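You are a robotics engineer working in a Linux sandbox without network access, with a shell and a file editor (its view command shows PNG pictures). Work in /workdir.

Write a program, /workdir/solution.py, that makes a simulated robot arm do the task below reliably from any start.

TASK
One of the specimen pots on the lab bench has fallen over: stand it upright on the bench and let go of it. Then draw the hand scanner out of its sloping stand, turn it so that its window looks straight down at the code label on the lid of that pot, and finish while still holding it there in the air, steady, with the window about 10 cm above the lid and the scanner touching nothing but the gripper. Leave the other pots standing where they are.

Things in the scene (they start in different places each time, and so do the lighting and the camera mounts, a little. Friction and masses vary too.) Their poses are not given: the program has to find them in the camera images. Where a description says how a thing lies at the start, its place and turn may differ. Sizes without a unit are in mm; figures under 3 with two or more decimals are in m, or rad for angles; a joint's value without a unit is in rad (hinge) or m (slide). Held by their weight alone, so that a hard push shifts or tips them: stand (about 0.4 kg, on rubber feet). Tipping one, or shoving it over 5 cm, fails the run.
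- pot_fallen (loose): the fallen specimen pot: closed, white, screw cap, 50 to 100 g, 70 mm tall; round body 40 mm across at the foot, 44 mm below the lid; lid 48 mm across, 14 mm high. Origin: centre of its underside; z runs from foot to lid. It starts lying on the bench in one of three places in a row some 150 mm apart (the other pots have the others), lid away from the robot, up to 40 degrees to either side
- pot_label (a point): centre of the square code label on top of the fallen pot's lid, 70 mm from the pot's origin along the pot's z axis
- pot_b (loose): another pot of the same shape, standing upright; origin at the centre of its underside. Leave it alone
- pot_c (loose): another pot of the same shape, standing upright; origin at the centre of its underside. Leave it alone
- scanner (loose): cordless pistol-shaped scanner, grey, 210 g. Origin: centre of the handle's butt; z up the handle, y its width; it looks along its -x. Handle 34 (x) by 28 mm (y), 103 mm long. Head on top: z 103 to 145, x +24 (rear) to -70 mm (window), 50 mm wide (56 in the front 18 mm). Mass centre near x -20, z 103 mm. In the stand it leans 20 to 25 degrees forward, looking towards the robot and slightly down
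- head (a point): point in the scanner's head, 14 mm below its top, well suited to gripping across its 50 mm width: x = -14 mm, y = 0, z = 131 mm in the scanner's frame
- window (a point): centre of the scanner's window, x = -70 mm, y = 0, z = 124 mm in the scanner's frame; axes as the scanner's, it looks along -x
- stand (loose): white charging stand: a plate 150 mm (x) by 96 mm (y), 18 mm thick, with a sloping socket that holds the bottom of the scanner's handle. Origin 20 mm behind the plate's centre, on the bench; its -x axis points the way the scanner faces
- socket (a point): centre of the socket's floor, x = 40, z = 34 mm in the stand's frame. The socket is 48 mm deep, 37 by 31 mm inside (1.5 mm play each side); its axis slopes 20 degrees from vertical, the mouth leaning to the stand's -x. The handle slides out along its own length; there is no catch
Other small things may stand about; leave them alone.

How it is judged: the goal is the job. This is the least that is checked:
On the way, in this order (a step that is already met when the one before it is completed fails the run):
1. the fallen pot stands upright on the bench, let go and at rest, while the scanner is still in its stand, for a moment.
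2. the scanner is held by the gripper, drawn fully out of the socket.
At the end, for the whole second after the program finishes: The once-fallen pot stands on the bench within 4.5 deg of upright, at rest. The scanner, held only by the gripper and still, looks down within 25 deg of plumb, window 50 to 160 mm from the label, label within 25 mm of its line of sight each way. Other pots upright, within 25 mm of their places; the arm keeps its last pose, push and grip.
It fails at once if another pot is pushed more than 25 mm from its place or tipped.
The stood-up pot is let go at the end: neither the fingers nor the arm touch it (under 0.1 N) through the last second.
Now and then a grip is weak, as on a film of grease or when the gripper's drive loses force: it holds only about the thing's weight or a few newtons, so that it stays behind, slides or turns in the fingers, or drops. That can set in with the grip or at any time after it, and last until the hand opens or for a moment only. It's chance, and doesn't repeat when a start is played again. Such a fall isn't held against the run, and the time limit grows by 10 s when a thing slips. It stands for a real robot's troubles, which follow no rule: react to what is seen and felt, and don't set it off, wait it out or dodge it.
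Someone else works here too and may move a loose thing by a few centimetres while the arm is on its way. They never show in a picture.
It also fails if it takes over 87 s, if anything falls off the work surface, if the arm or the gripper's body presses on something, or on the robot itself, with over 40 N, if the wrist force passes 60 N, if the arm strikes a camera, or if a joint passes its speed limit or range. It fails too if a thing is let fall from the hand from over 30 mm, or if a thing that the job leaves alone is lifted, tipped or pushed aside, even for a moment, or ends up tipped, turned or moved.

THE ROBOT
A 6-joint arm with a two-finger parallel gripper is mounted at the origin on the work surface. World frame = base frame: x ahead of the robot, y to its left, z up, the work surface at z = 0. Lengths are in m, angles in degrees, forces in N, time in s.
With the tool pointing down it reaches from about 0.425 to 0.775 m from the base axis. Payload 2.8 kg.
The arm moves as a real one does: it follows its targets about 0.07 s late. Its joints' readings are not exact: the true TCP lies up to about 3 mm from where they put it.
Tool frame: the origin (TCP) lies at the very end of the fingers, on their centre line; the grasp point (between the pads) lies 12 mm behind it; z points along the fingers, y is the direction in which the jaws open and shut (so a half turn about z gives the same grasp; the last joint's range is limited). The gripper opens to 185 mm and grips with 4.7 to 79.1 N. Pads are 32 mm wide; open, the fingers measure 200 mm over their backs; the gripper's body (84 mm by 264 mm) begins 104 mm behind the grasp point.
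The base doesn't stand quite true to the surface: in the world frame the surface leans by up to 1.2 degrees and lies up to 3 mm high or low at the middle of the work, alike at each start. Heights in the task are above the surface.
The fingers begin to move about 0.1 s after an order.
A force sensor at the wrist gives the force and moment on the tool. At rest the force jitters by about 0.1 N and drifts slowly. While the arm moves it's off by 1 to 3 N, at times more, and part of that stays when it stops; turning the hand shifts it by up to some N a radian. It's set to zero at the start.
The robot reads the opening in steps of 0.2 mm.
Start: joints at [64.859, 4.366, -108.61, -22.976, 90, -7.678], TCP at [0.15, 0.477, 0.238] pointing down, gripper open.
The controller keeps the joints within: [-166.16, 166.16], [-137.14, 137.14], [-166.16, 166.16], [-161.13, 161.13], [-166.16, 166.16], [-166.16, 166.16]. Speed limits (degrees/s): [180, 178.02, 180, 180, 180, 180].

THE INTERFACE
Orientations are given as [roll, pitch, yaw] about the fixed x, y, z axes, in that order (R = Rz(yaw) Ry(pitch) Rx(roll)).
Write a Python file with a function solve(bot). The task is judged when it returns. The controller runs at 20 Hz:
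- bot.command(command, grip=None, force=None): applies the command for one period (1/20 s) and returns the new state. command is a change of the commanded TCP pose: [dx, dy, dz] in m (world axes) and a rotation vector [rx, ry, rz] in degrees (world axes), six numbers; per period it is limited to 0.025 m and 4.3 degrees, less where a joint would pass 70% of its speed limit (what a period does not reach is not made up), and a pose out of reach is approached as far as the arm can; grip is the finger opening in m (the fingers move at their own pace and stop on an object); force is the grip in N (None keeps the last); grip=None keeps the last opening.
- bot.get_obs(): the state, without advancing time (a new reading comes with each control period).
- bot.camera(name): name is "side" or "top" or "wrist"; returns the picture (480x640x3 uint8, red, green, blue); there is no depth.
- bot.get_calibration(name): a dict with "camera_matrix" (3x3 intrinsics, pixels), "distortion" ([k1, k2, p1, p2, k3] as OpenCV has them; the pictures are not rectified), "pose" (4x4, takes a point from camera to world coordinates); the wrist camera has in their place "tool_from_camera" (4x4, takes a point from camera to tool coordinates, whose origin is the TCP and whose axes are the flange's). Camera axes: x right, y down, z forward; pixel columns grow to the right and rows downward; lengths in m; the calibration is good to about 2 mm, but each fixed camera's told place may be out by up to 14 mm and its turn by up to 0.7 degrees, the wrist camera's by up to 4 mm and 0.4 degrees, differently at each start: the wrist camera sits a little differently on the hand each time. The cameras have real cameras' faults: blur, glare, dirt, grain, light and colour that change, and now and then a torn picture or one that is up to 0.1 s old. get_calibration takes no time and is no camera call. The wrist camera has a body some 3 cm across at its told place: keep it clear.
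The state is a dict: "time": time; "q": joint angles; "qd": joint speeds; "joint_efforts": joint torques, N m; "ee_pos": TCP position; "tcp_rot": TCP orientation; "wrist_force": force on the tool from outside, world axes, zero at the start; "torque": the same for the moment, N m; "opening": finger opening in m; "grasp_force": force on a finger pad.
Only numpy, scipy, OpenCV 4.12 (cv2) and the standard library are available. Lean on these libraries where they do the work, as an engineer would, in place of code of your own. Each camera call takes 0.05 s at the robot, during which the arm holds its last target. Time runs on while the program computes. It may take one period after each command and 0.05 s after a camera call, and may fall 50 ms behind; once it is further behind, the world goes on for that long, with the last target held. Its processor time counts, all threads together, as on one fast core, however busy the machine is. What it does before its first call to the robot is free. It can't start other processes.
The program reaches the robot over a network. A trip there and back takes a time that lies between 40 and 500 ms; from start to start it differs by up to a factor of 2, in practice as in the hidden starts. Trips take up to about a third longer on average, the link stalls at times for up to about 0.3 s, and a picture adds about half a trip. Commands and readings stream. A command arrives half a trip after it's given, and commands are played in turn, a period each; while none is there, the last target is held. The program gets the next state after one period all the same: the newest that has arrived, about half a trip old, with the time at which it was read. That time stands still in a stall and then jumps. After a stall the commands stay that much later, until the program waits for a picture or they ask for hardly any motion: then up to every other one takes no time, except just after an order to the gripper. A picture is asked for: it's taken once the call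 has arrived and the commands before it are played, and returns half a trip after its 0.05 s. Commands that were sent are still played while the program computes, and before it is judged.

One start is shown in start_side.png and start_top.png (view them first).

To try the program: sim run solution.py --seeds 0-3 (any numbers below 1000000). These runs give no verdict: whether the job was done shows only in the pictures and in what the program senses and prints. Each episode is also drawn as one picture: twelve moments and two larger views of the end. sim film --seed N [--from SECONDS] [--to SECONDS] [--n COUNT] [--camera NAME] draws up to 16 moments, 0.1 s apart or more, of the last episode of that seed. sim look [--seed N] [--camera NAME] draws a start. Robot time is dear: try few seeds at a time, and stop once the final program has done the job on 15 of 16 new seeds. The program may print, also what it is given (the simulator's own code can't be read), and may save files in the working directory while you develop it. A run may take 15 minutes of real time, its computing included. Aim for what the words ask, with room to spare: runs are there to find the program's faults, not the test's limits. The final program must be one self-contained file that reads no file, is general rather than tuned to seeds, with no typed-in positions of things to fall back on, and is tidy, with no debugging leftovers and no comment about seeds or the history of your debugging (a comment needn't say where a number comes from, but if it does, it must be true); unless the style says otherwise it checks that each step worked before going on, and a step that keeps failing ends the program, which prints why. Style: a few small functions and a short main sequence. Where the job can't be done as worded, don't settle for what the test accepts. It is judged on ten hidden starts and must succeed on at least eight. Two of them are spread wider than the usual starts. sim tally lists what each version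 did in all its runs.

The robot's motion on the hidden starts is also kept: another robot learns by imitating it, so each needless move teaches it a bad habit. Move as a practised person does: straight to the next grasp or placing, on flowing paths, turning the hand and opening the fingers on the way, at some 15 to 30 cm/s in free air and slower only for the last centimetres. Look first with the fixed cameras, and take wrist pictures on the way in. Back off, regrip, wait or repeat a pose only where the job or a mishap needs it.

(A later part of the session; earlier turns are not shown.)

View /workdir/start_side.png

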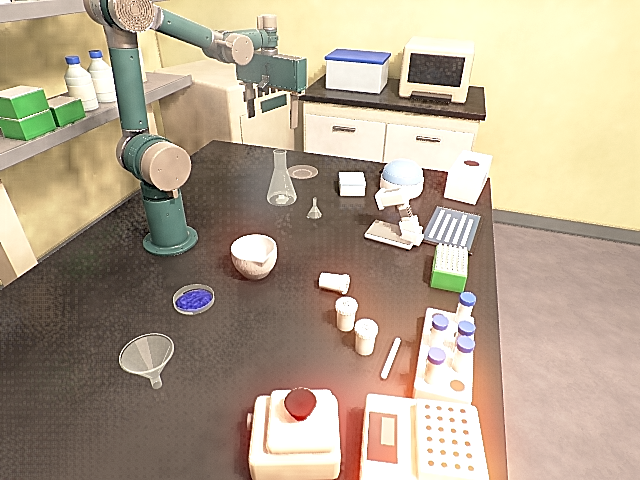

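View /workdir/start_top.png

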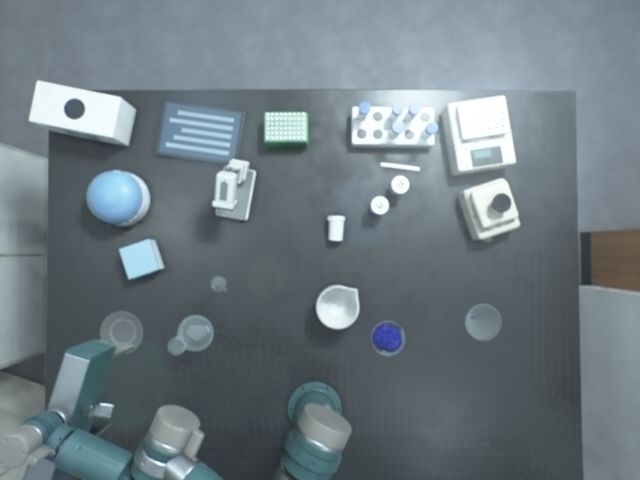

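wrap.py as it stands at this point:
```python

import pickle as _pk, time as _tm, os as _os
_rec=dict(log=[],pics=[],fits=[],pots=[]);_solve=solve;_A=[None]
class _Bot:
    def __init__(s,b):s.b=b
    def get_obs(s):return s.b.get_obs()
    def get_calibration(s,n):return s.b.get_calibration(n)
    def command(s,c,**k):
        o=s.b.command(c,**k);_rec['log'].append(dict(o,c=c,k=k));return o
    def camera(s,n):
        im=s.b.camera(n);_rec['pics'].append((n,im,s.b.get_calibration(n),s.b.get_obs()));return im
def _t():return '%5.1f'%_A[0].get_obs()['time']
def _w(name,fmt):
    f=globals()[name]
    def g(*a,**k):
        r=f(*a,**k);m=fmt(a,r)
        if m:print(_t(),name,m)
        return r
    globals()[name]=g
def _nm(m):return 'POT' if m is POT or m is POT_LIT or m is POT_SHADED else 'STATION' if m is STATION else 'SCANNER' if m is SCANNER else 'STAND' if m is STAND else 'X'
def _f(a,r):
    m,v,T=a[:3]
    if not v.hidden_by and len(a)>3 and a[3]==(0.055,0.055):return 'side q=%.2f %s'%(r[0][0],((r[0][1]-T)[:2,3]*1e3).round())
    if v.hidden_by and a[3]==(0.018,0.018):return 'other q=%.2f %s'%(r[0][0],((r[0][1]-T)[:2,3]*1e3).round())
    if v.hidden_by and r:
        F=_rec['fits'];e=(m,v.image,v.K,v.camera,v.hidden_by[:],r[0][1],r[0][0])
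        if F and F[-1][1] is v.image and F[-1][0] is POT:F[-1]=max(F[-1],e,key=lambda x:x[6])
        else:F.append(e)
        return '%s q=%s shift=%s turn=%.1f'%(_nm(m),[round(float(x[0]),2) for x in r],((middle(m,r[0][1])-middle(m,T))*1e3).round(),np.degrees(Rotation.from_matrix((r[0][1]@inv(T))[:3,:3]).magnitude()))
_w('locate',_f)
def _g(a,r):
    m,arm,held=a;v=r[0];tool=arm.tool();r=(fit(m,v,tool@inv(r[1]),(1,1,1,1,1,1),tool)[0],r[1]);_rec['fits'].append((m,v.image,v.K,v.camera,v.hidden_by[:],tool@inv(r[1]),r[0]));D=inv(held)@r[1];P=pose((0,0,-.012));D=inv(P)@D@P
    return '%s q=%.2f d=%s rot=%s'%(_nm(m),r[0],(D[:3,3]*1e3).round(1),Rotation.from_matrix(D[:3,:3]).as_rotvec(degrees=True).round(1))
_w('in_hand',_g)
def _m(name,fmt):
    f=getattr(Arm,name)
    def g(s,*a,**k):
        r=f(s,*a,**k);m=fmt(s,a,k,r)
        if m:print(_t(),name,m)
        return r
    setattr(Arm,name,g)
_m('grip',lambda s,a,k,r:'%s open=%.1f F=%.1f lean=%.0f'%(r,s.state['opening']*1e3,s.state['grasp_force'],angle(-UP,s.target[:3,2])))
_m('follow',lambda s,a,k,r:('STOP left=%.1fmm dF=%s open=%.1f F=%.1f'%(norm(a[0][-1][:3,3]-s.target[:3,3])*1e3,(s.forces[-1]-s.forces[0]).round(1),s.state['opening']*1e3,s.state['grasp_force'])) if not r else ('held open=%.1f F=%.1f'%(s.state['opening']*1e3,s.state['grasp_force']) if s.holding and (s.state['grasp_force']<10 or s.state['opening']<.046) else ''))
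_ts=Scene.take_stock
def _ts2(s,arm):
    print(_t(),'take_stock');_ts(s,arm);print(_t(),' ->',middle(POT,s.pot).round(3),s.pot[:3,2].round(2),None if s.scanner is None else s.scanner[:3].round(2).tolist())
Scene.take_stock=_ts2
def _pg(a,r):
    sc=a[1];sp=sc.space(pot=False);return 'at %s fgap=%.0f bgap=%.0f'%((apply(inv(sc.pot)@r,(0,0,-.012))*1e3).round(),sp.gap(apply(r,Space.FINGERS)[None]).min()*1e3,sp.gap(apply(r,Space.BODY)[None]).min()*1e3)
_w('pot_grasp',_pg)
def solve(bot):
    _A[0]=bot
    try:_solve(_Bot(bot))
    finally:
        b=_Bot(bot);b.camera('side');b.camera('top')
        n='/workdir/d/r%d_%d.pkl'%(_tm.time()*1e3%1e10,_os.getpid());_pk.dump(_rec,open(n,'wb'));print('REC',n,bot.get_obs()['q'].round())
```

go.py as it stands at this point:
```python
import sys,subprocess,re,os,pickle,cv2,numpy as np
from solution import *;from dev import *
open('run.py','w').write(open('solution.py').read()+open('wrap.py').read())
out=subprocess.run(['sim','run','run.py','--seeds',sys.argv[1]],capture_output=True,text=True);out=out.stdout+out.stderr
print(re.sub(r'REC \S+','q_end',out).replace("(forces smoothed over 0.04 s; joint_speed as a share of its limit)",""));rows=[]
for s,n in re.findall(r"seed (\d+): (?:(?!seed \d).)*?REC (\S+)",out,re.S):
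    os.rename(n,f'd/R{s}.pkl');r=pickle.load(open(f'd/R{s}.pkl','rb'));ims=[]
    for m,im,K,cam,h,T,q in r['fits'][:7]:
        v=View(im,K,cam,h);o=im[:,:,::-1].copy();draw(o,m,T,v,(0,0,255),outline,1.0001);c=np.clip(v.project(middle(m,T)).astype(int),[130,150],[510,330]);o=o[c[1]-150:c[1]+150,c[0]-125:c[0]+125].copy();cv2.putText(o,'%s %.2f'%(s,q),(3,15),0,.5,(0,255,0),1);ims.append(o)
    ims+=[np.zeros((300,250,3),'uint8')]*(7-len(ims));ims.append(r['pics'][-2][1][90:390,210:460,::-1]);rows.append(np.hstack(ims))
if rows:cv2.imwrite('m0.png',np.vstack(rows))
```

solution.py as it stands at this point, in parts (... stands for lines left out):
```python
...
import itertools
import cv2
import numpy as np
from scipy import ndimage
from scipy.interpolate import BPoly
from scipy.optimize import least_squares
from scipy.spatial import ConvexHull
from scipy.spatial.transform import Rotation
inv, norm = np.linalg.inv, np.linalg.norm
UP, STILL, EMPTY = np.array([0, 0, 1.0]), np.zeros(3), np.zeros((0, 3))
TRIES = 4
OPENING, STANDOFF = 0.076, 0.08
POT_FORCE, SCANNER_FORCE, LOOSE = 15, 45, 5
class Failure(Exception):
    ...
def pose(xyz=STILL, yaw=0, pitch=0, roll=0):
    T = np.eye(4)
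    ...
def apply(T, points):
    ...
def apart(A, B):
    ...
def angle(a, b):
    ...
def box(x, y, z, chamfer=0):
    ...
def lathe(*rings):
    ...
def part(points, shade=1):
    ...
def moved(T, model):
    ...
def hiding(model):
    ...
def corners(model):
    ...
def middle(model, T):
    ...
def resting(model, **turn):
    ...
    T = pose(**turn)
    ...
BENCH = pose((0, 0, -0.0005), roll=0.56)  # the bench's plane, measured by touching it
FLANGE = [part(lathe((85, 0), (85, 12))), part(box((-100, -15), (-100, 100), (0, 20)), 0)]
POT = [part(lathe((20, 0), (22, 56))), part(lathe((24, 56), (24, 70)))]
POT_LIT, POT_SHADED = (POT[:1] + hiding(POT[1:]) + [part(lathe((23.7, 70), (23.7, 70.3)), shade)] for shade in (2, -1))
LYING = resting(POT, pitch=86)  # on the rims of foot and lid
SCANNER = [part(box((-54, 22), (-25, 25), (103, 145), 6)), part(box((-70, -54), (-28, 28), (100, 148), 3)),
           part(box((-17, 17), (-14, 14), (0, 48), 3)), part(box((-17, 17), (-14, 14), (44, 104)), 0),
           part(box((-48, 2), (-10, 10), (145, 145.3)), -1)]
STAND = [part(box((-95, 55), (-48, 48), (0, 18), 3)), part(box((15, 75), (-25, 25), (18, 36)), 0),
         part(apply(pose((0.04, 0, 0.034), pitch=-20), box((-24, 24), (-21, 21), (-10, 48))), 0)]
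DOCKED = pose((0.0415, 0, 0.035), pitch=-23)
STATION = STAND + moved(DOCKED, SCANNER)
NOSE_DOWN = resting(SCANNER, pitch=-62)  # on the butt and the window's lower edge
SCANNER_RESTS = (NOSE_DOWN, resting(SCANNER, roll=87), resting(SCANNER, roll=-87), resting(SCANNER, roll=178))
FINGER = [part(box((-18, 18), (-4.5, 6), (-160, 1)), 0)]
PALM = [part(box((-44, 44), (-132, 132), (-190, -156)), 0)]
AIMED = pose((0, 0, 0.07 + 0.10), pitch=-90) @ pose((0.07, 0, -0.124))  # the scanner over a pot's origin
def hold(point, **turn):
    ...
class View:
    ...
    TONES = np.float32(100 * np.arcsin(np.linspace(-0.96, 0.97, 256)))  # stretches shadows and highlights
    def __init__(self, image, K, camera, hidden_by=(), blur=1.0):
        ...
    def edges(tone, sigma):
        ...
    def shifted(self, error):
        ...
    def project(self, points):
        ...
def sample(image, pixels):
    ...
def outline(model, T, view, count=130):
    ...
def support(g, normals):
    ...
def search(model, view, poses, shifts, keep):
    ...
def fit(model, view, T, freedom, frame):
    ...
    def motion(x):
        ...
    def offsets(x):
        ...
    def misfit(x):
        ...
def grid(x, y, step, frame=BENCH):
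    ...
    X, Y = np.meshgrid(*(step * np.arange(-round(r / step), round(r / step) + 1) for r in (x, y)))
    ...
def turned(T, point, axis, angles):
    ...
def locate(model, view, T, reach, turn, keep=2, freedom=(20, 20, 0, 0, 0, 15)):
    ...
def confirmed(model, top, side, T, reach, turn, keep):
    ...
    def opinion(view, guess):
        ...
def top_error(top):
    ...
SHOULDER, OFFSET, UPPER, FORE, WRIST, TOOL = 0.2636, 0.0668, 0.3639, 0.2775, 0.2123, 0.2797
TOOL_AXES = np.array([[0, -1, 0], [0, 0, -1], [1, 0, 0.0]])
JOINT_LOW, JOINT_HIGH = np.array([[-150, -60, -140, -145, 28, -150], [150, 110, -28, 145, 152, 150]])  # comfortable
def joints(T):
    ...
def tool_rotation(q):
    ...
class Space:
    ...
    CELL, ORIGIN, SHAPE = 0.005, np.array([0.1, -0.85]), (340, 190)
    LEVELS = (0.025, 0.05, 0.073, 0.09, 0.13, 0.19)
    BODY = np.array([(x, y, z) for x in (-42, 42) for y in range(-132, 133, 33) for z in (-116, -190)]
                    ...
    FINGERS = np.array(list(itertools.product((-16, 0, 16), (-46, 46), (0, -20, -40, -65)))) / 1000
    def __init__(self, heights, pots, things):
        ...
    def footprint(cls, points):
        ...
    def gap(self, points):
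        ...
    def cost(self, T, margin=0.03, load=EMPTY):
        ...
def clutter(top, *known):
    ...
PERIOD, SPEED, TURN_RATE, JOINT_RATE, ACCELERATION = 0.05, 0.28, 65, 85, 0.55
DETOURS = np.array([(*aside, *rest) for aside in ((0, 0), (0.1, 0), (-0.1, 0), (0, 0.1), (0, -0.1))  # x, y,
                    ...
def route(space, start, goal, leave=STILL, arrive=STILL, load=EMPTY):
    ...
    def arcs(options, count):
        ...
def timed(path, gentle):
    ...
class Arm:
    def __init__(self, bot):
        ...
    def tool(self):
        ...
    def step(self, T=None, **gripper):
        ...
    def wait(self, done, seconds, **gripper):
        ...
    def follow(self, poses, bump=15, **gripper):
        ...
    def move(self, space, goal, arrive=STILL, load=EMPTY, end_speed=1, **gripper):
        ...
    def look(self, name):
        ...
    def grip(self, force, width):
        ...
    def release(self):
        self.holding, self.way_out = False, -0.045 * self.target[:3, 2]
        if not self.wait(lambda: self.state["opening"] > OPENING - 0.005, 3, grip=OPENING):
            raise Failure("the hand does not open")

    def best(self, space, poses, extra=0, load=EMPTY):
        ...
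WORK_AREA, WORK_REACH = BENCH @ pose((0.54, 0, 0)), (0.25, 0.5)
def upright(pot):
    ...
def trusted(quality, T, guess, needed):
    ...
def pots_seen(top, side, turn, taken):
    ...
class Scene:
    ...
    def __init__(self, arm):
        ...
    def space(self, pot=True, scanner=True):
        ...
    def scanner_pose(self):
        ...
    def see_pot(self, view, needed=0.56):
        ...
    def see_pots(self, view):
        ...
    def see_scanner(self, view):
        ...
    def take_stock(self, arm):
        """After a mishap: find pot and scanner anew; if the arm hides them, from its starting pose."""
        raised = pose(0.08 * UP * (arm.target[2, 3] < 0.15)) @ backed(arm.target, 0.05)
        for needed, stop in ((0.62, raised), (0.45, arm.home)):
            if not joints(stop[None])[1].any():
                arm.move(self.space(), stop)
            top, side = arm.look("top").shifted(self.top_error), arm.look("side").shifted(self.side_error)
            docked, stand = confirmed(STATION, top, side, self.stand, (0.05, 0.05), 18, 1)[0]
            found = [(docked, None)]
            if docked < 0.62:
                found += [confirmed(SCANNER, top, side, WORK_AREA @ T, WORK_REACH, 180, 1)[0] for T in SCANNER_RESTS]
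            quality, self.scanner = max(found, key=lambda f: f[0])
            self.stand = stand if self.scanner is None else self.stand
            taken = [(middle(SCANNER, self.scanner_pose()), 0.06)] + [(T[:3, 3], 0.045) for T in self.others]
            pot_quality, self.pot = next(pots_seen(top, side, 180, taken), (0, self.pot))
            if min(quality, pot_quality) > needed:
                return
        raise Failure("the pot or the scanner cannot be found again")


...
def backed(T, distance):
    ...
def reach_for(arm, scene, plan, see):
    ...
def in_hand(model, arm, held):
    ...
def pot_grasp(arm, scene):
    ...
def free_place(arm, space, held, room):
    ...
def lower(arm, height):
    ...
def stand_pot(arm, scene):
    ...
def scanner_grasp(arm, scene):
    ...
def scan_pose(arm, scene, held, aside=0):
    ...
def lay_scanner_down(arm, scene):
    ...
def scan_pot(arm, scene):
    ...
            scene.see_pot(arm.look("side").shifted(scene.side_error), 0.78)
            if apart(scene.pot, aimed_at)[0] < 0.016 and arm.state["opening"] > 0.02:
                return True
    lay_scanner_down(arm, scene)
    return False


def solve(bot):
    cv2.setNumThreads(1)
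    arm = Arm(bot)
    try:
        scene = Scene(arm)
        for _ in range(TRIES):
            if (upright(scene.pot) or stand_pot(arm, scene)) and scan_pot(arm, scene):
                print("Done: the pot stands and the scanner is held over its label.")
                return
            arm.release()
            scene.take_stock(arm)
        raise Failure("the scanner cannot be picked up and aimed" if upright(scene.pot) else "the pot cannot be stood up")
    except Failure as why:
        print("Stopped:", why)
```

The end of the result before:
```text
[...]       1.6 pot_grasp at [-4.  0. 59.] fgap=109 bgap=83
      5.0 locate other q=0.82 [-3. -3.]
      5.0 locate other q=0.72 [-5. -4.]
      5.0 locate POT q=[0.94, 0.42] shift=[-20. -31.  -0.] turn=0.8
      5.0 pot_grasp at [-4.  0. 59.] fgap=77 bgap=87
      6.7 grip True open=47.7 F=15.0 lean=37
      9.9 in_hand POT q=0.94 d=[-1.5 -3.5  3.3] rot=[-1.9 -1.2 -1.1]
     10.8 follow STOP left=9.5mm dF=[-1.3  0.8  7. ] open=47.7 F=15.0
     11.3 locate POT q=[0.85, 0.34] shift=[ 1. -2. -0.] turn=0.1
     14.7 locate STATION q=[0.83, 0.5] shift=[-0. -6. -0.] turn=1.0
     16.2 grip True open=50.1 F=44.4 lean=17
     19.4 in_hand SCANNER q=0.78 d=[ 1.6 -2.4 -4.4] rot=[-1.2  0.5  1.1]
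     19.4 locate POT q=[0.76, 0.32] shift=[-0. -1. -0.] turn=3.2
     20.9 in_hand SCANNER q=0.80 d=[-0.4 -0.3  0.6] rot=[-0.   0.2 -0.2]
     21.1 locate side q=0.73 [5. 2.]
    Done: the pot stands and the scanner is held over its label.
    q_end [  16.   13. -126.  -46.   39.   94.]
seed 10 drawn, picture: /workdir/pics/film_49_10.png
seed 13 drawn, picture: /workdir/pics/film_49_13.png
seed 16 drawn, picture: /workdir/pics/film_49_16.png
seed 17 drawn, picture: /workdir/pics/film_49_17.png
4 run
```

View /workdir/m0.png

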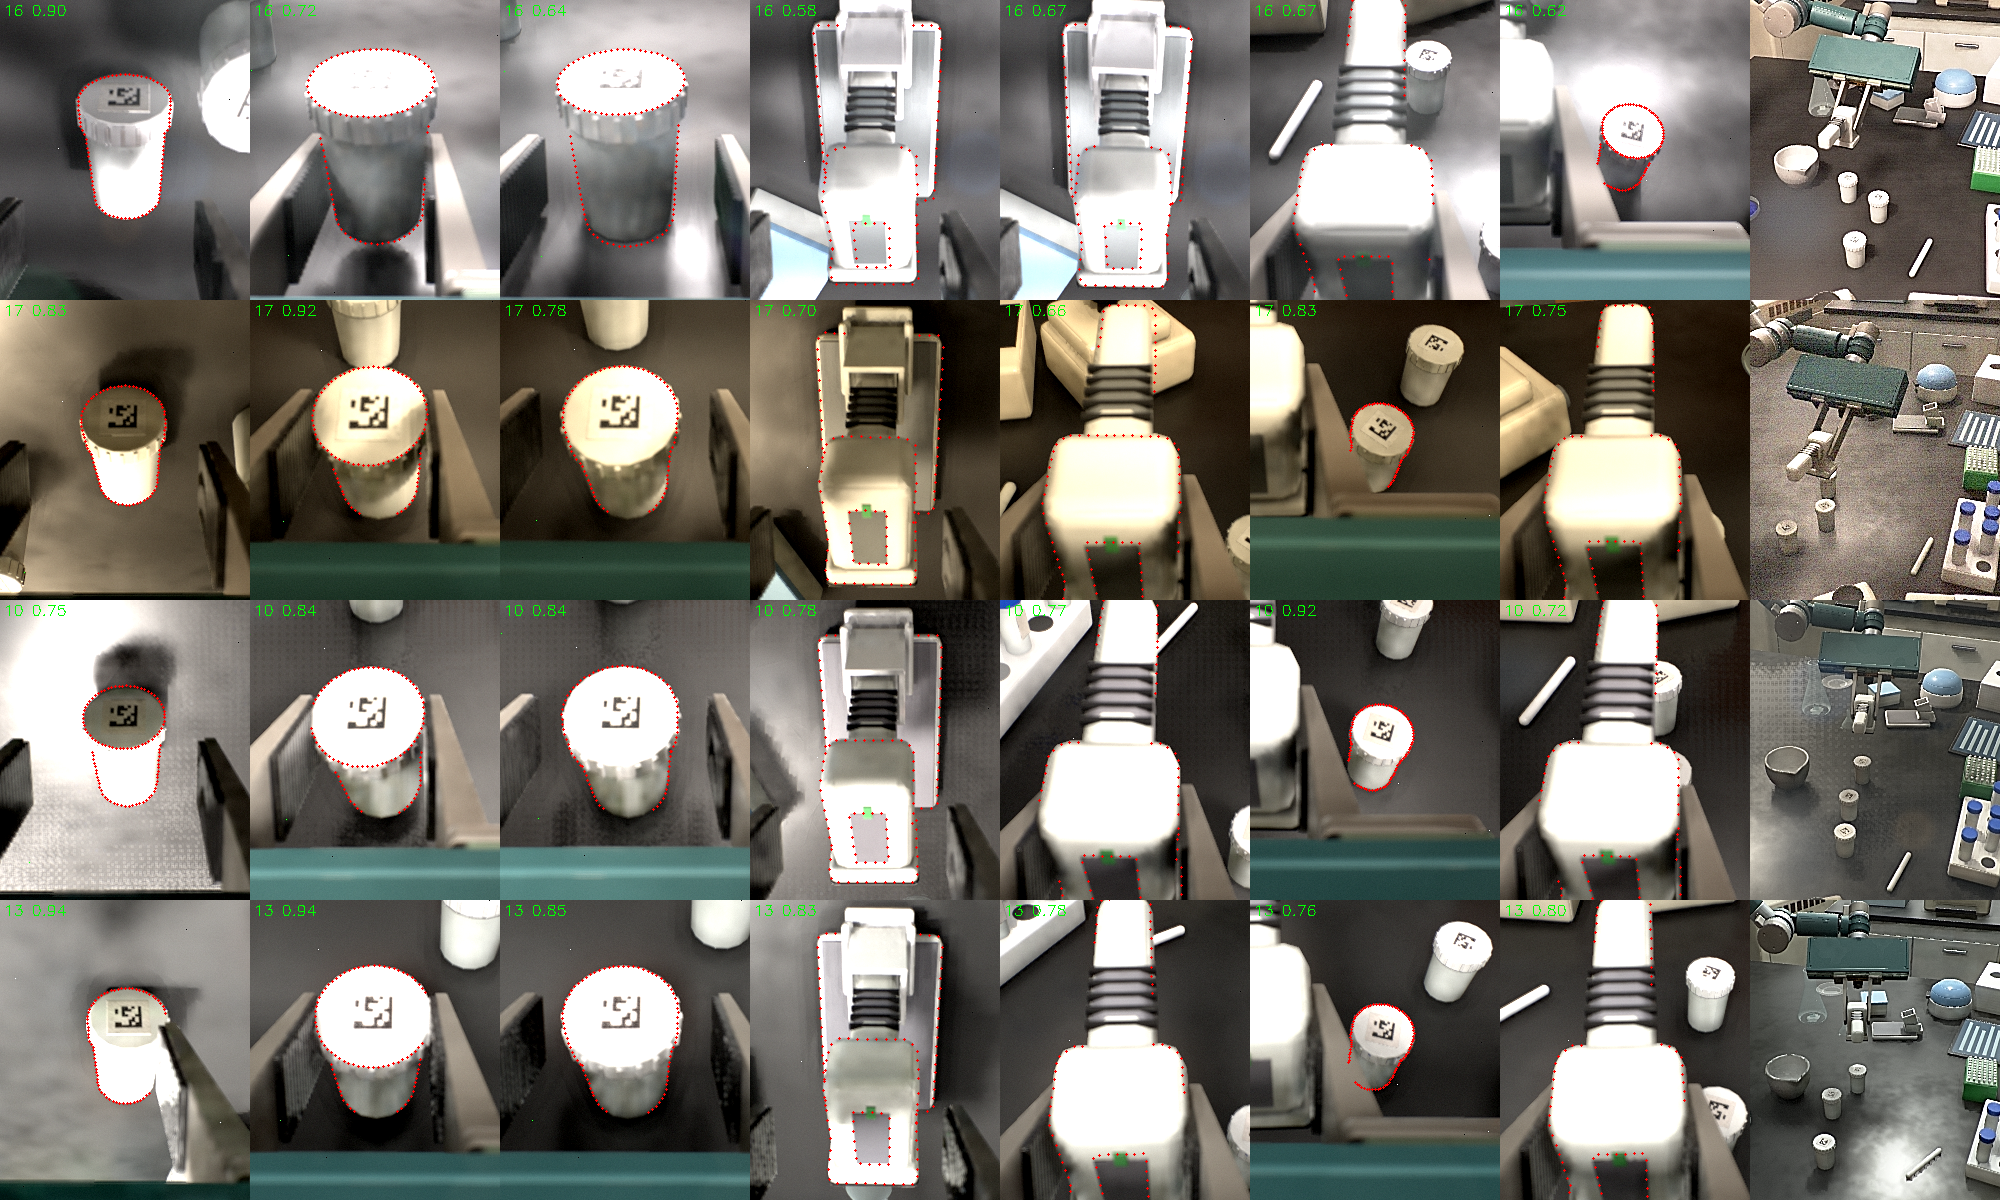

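```bash
cd /workdir; python3 - <<'E'
import pickle,numpy as np
r=pickle.load(open('d/R16.pkl','rb'))
print([(round(o['time'],2),round(o['opening']*1e3,1),round(o['grasp_force'],1),round(o['wrist_force'][2],1),round(o['ee_pos'][2]*1e3)) for o in r['log'] if 16.9<o['time']<18.3])
s=open('solution.py').read()
def rep(a,b):
    global s
    assert a in s,a
    s=s.replace(a,b)
rep('''        raised = pose(0.08 * UP * (arm.target[2, 3] < 0.15)) @ backed(arm.target, 0.05)
        for needed, stop in ((0.62, raised), (0.45, arm.home)):
            if not joints(stop[None])[1].any():
                arm.move(self.space(), stop)
''','''        raised = pose(arm.way_out + max(0.14 - arm.target[2, 3], 0) * UP) @ arm.target
        for needed, stop in ((0.66, raised), (0.5, arm.home)):
            if apart(stop, arm.target)[0] > 0.01:
                arm.move(self.space(), stop)
''')
rep('''        self.holding, self.way_out = False, -0.045 * self.target[:3, 2]
''','''        if self.state["opening"] > 0.02:
            self.holding, self.way_out = False, -0.045 * self.target[:3, 2]
''')
open('solution.py','w').write(s)
w=open('wrap.py').read()
w=w.replace("    def command(s,c,**k):\n","""    def command(s,c,**k):
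        if FAULT and _F['n']>=FAULT[0] and _F['t']<999:
            _F['t']+=1
            if _F['t']==FAULT[1]:print(_t(),'INJECT',s.b.get_obs()['ee_pos'].round(3));k=dict(k,grip=s.b.get_obs()['opening']+FAULT[2])
            if _F['t']==FAULT[1]+FAULT[3]:k=dict(k,grip=0);_F['t']=999
""").replace("class _Bot:","_F=dict(n=0,t=0)\nclass _Bot:").replace("def solve(bot):","_m('grip',lambda s,a,k,r:_F.update(n=_F['n']+1))\ndef solve(bot):")
open('wrap.py','w').write(w)
g=open('go.py').read().replace("+open('wrap.py').read()","+'\\nFAULT=%s\\n'%(sys.argv[2] if len(sys.argv)>2 else None)+open('wrap.py').read()").replace("r['fits'][:7]","(r['fits'][-7:] if len(sys.argv)>2 else r['fits'][:7])")
open('go.py','w').write(g)
E
python3 go.py 14,15 "(1,22,.012,5)" | grep -v "other\|side q"; cp m0.png m1.png; python3 go.py 18,20,22 "(2,42,.012,5)"| grep -v "other\|side q"
```

View /workdir/m0.png

```text
[(16.93, 75.9, 0.0, np.float64(0.6), 133), (16.98, 75.4, 0.0, np.float64(0.6), 133), (17.03, 69.6, 0.0, np.float64(0.5), 133), (17.08, 61.5, 0.0, np.float64(0.4), 133), (17.13, 52.5, 0.6, np.float64(1.6), 133), (17.18, 49.7, 44.9, np.float64(0.9), 133), (17.23, 49.7, 44.9, np.float64(0.6), 134), (17.41, 50.1, 6.5, np.float64(0.5), 134), (17.46, 50.1, 5.7, np.float64(0.8), 134), (17.51, 50.1, 5.6, np.float64(0.7), 134), (17.56, 50.1, 5.6, np.float64(0.6), 134), (17.61, 50.1, 5.6, np.float64(-0.4), 134), (17.66, 49.9, 5.6, np.float64(-0.9), 135), (17.71, 49.9, 5.6, np.float64(-0.5), 137), (17.76, 49.9, 5.6, np.float64(-0.5), 139), (17.81, 49.9, 5.6, np.float64(-0.3), 142), (17.86, 49.9, 5.6, np.float64(-0.3), 147), (17.91, 49.9, 5.6, np.float64(-0.0), 151), (17.96, 49.9, 5.6, np.float64(-0.2), 156), (18.01, 49.7, 5.5, np.float64(-0.6), 162), (18.06, 46.2, 1.3, np.float64(-0.1), 168), (18.11, 27.3, 0.0, np.float64(-0.4), 176), (18.16, 10.7, 0.0, np.float64(-0.7), 186), (18.21, 3.7, 0.0, np.float64(0.0), 196), (18.26, 1.3, 0.0, np.float64(-0.7), 207)]
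seed 14: ran (32.07 s, 2.28 s of it while the program computed)
  peaks : {'wrist_N': 12.19, 'joint_speed': 0.47}
  printed:
      1.0 pot_grasp at [-4.  0. 59.] fgap=124 bgap=61
      5.0 locate POT q=[0.91, 0.29] shift=[-3. -8. -0.] turn=1.5
      5.0 pot_grasp at [-4.  0. 59.] fgap=128 bgap=63
      6.6 grip True open=47.7 F=15.0 lean=37
      7.9 INJECT [ 0.469 -0.246  0.057]
      8.6 follow STOP left=14.8mm dF=[ 0.3 -0.6 -0.9] open=19.3 F=0.0
      9.2 take_stock
     11.5  -> [ 0.473 -0.228  0.02 ] [0.77 0.63 0.08] None
     11.5 pot_grasp at [-4.  0. 59.] fgap=109 bgap=59
     14.0 locate POT q=[0.92, 0.32] shift=[-4. -8. -0.] turn=2.6
     14.0 pot_grasp at [-4.  0. 59.] fgap=112 bgap=61
     15.5 grip True open=47.7 F=15.0 lean=37
     18.6 in_hand POT q=0.82 d=[-2.2 -2.1  4.5] rot=[-0.9 -1.4 -0.9]
     19.8 follow STOP left=7.4mm dF=[-2.2  1.   9.2] open=47.7 F=15.0
     20.4 locate POT q=[0.76, 0.22] shift=[ 1. -0. -0.] turn=2.3
     23.8 locate STATION q=[0.8, 0.34] shift=[ 0. -7. -0.] turn=0.0
     25.3 grip True open=49.7 F=44.9 lean=22
     28.5 in_hand SCANNER q=0.63 d=[ 1.8 -0.7 -5. ] rot=[-2.1  0.7  0.4]
     28.5 locate POT q=[0.8, 0.38] shift=[-1.  6.  0.] turn=19.9
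     30.2 in_hand SCANNER q=0.68 d=[-0.6 -0.3  1.8] rot=[-0.  -1.  -0.2]
    Done: the pot stands and the scanner is held over its label.
    q_end [ -11.   12. -123.  -43.   44.   91.]
seed 15: ran (41.28 s, 5.67 s of it while the program computed)
  peaks : {'wrist_N': 7.33, 'joint_speed': 0.47}
  printed:
      1.4 pot_grasp at [-4.  0. 59.] fgap=59 bgap=30
      5.9 locate POT q=[0.9, 0.28] shift=[-4.  1.  0.] turn=0.7
      5.9 pot_grasp at [-4.  0. 59.] fgap=63 bgap=31
      7.5 grip True open=47.7 F=15.0 lean=29
      8.8 INJECT [ 0.514 -0.279  0.059]
      9.5 follow STOP left=17.1mm dF=[0.1 0.3 0. ] open=14.6 F=0.0
     10.1 take_stock
     19.4  -> [ 0.486 -0.282  0.019] [ 0.58 -0.81  0.06] None
     19.4 pot_grasp at [-4.  0. 59.] fgap=57 bgap=30
     23.8 locate POT q=[0.92, 0.29] shift=[-3.  1.  0.] turn=0.4
     23.8 pot_grasp at [-4.  0. 59.] fgap=59 bgap=32
     25.3 grip True open=47.7 F=15.0 lean=25
     28.3 in_hand POT q=0.75 d=[-2.1  1.3  4.1] rot=[ 0.8 -1.6  4.7]
     29.3 follow STOP left=9.2mm dF=[-0.8  0.4  4.9] open=47.7 F=15.0
     29.8 locate POT q=[0.74, 0.16] shift=[ 0. -4. -0.] turn=2.1
     33.2 locate STATION q=[0.92, 0.47] shift=[-3. -1.  1.] turn=0.1
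     34.8 grip True open=49.9 F=44.7 lean=22
     37.9 in_hand SCANNER q=0.63 d=[-0.   3.5 -1.3] rot=[ 0.4  0.7 -0.1]
     37.9 locate POT q=[0.86, 0.35] shift=[-0.  3.  0.] turn=6.6
     39.5 in_hand SCANNER q=0.70 d=[ 0.1  0.1 -0.9] rot=[ 0.8  0.  -0.3]
    Done: the pot stands and the scanner is held over its label.
    q_end [ -14.   20. -121.  -56.   44.   83.]
seed 14 drawn, picture: /workdir/pics/film_51_14.png
seed 15 drawn, picture: /workdir/pics/film_51_15.png
2 run

seed 18: ran (35.59 s, 5.7 s of it while the program computed)
  peaks : {'wrist_N': 5.75, 'joint_speed': 0.47}; upsets: ['pot_fallen was moved 35 mm at 4.2 s']
  printed:
      1.5 pot_grasp at [-4.  0. 59.] fgap=117 bgap=28
      5.8 locate POT q=[0.84, 0.37] shift=[30. 15.  0.] turn=0.6
      5.8 pot_grasp at [-4.  0. 59.] fgap=104 bgap=22
      7.5 grip True open=47.7 F=15.0 lean=29
     10.4 in_hand POT q=0.82 d=[-1.1 -2.   2.6] rot=[-0.3 -0.2 -0.7]
     11.8 follow STOP left=5.2mm dF=[-1.1  0.3  5.1] open=47.7 F=15.0
     12.3 locate POT q=[0.55, 0.25] shift=[0. 0. 0.] turn=0.0
     12.3 locate POT q=[0.78, 0.27] shift=[0. 1. 0.] turn=1.2
     15.7 locate STATION q=[0.7, 0.45] shift=[ 0. -3. -1.] turn=0.8
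     17.2 grip True open=49.7 F=44.9 lean=17
     19.3 INJECT [0.631 0.062 0.233]
     19.9 follow held open=36.8 F=0.0
    The wrist picture is unclear; going by the fingers, the hold is unchanged.
     20.5 in_hand SCANNER q=0.15 d=[-0.  0.  0.] rot=[ 0.  0. -0.]
     20.5 locate POT q=[0.6, 0.32] shift=[-49. -15.  -0.] turn=1.9
     20.5 locate POT q=[0.51, 0.4] shift=[-47. -16.  -0.] turn=7.7
     20.7 follow STOP left=128.3mm dF=[0. 0. 0.] open=0.4 F=0.0
     21.3 take_stock
     24.8  -> [ 0.547 -0.227  0.032] [ 0.   -0.01  1.  ] [[-0.44, 0.05, -0.9, 0.64], [-0.9, -0.03, 0.44, -0.2], [-0.01, 1.0, 0.06, 0.02]]
     27.4 locate SCANNER q=[0.74, 0.27] shift=[ 4. -0. -2.] turn=4.7
     29.0 grip True open=48.2 F=45.0 lean=29
     32.1 in_hand SCANNER q=0.61 d=[-2.  -1.5  2.3] rot=[-0.  -0.   0.6]
     32.1 locate POT q=[0.71, 0.0] shift=[4. 0. 0.] turn=0.0
     32.1 locate POT q=[0.86, 0.0] shift=[4. 2. 0.] turn=10.5
     33.8 in_hand SCANNER q=0.65 d=[-0.4 -0.6  0.1] rot=[-0.  -1.5  0.3]
    Done: the pot stands and the scanner is held over its label.
    q_end [ -7.  43. -68.  19.  33. 136.]
seed 20: ran (36.83 s, 5.56 s of it while the program computed)
  peaks : {'wrist_N': 15.17, 'joint_speed': 0.47}; upsets: ['pot_fallen was moved 26 mm at 3.6 s']
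  printed:
      1.2 pot_grasp at [-4.  0. 59.] fgap=45 bgap=64
      5.1 locate POT q=[0.86, 0.8] shift=[-28.  13.   0.] turn=1.8
      5.2 pot_grasp at [-4.  0. 59.] fgap=27 bgap=57
      6.8 grip True open=47.7 F=15.0 lean=37
     10.1 in_hand POT q=0.95 d=[-2.2 -1.2  2.3] rot=[-0.4 -0.1 -0.3]
     11.4 follow STOP left=7.0mm dF=[-2.4  1.6 11.5] open=47.7 F=15.0
     12.0 locate POT q=[0.89, 0.22] shift=[ 1. -0. -0.] turn=2.3
     15.1 locate STATION q=[0.75, 0.53] shift=[-5. -9. -1.] turn=0.8
     16.7 grip True open=49.7 F=44.9 lean=17
     18.8 INJECT [ 0.376 -0.119  0.22 ]
     19.3 follow held open=58.7 F=0.0
    The wrist picture is unclear; going by the fingers, the hold is unchanged.
     20.1 in_hand SCANNER q=0.12 d=[ 0. -0.  0.] rot=[-0. -0. -0.]
     20.1 locate POT q=[0.92, 0.87] shift=[ 33. -10.  -0.] turn=4.0
     20.3 follow STOP left=159.5mm dF=[0. 0. 0.] open=0.4 F=0.0
     21.0 take_stock
     24.8  -> [ 0.488 -0.187  0.033] [-0.   -0.01  1.  ] [[0.45, -0.05, -0.89, 0.53], [0.89, 0.03, 0.45, -0.08], [0.01, -1.0, 0.06, 0.02]]
     27.6 locate SCANNER q=[0.4, 0.39] shift=[-16. -34.  -1.] turn=4.5
     27.9 locate SCANNER q=[0.52, 0.39] shift=[-6. -8. -4.] turn=4.4
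     29.6 grip True open=48.1 F=45.0 lean=23
     33.1 in_hand SCANNER q=0.59 d=[-1.8  0.7  1.4] rot=[ 0.3  1.5 -0.2]
     33.1 locate POT q=[0.8, 0.37] shift=[-10.  -6.  -0.] turn=5.8
     34.9 in_hand SCANNER q=0.61 d=[-0.3  0.4  1. ] rot=[-1.1  0.  -0.2]
    Done: the pot stands and the scanner is held over its label.
    q_end [ -58.   26. -101.   12.  151. -143.]
seed 22: ran (34.13 s, 5.87 s of it while the program computed)
  peaks : {'wrist_N': 7.25, 'joint_speed': 0.44}
  printed:
      1.4 pot_grasp at [-4.  0. 59.] fgap=72 bgap=37
      5.2 locate POT q=[0.93, 0.25] shift=[-5. -2. -0.] turn=1.4
      5.2 pot_grasp at [-4.  0. 59.] fgap=68 bgap=37
      6.8 grip True open=47.7 F=15.0 lean=21
     10.2 in_hand POT q=0.80 d=[ 0.7 -1.9 -2.8] rot=[-0.2 -0.4 -0.9]
     11.6 follow STOP left=4.4mm dF=[-1.1 -0.4  5.3] open=47.7 F=15.0
     12.2 locate POT q=[0.7, 0.26] shift=[ 0. -3. -0.] turn=0.0
     12.2 locate POT q=[0.92, 0.27] shift=[ 1. -3. -0.] turn=5.0
     15.6 locate STATION q=[0.92, 0.44] shift=[-7. -4. -5.] turn=0.9
     17.2 grip True open=49.7 F=44.9 lean=21
     19.4 INJECT [0.605 0.234 0.253]
     19.9 follow held open=48.6 F=0.0
    The wrist picture is unclear; going by the fingers, the hold is unchanged.
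     20.6 in_hand SCANNER q=0.18 d=[0. 0. 0.] rot=[ 0. -0. -0.]
     20.6 locate POT q=[0.9, 0.36] shift=[-27. -39.  -0.] turn=5.4
     20.8 follow STOP left=169.3mm dF=[0. 0. 0.] open=0.4 F=0.0
     21.5 take_stock
     25.1  -> [0.599 0.071 0.035] [ 0.   -0.01  1.  ] [[0.41, 0.5, -0.76, 0.74], [-0.24, 0.86, 0.44, 0.1], [0.88, 0.01, 0.47, 0.01]]
     26.9 locate SCANNER q=[0.69, 0.33] shift=[-7.  0.  0.] turn=0.0
     28.5 grip True open=49.7 F=44.8 lean=22
     30.6 in_hand SCANNER q=0.71 d=[ 0.5 -1.7 -1.2] rot=[ 0.2  1.2 -0.9]
     30.6 locate POT q=[0.8, 0.41] shift=[-6.  0.  0.] turn=0.9
     32.2 in_hand SCANNER q=0.68 d=[-0. -0. -0.] rot=[ 0.   0.2 -0. ]
    Done: the pot stands and the scanner is held over its label.
    q_end [  18.   37. -124. -101.   46.   50.]
seed 18 drawn, picture: /workdir/pics/film_54_18.png
seed 20 drawn, picture: /workdir/pics/film_54_20.png
seed 22 drawn, picture: /workdir/pics/film_54_22.png
3 run
```

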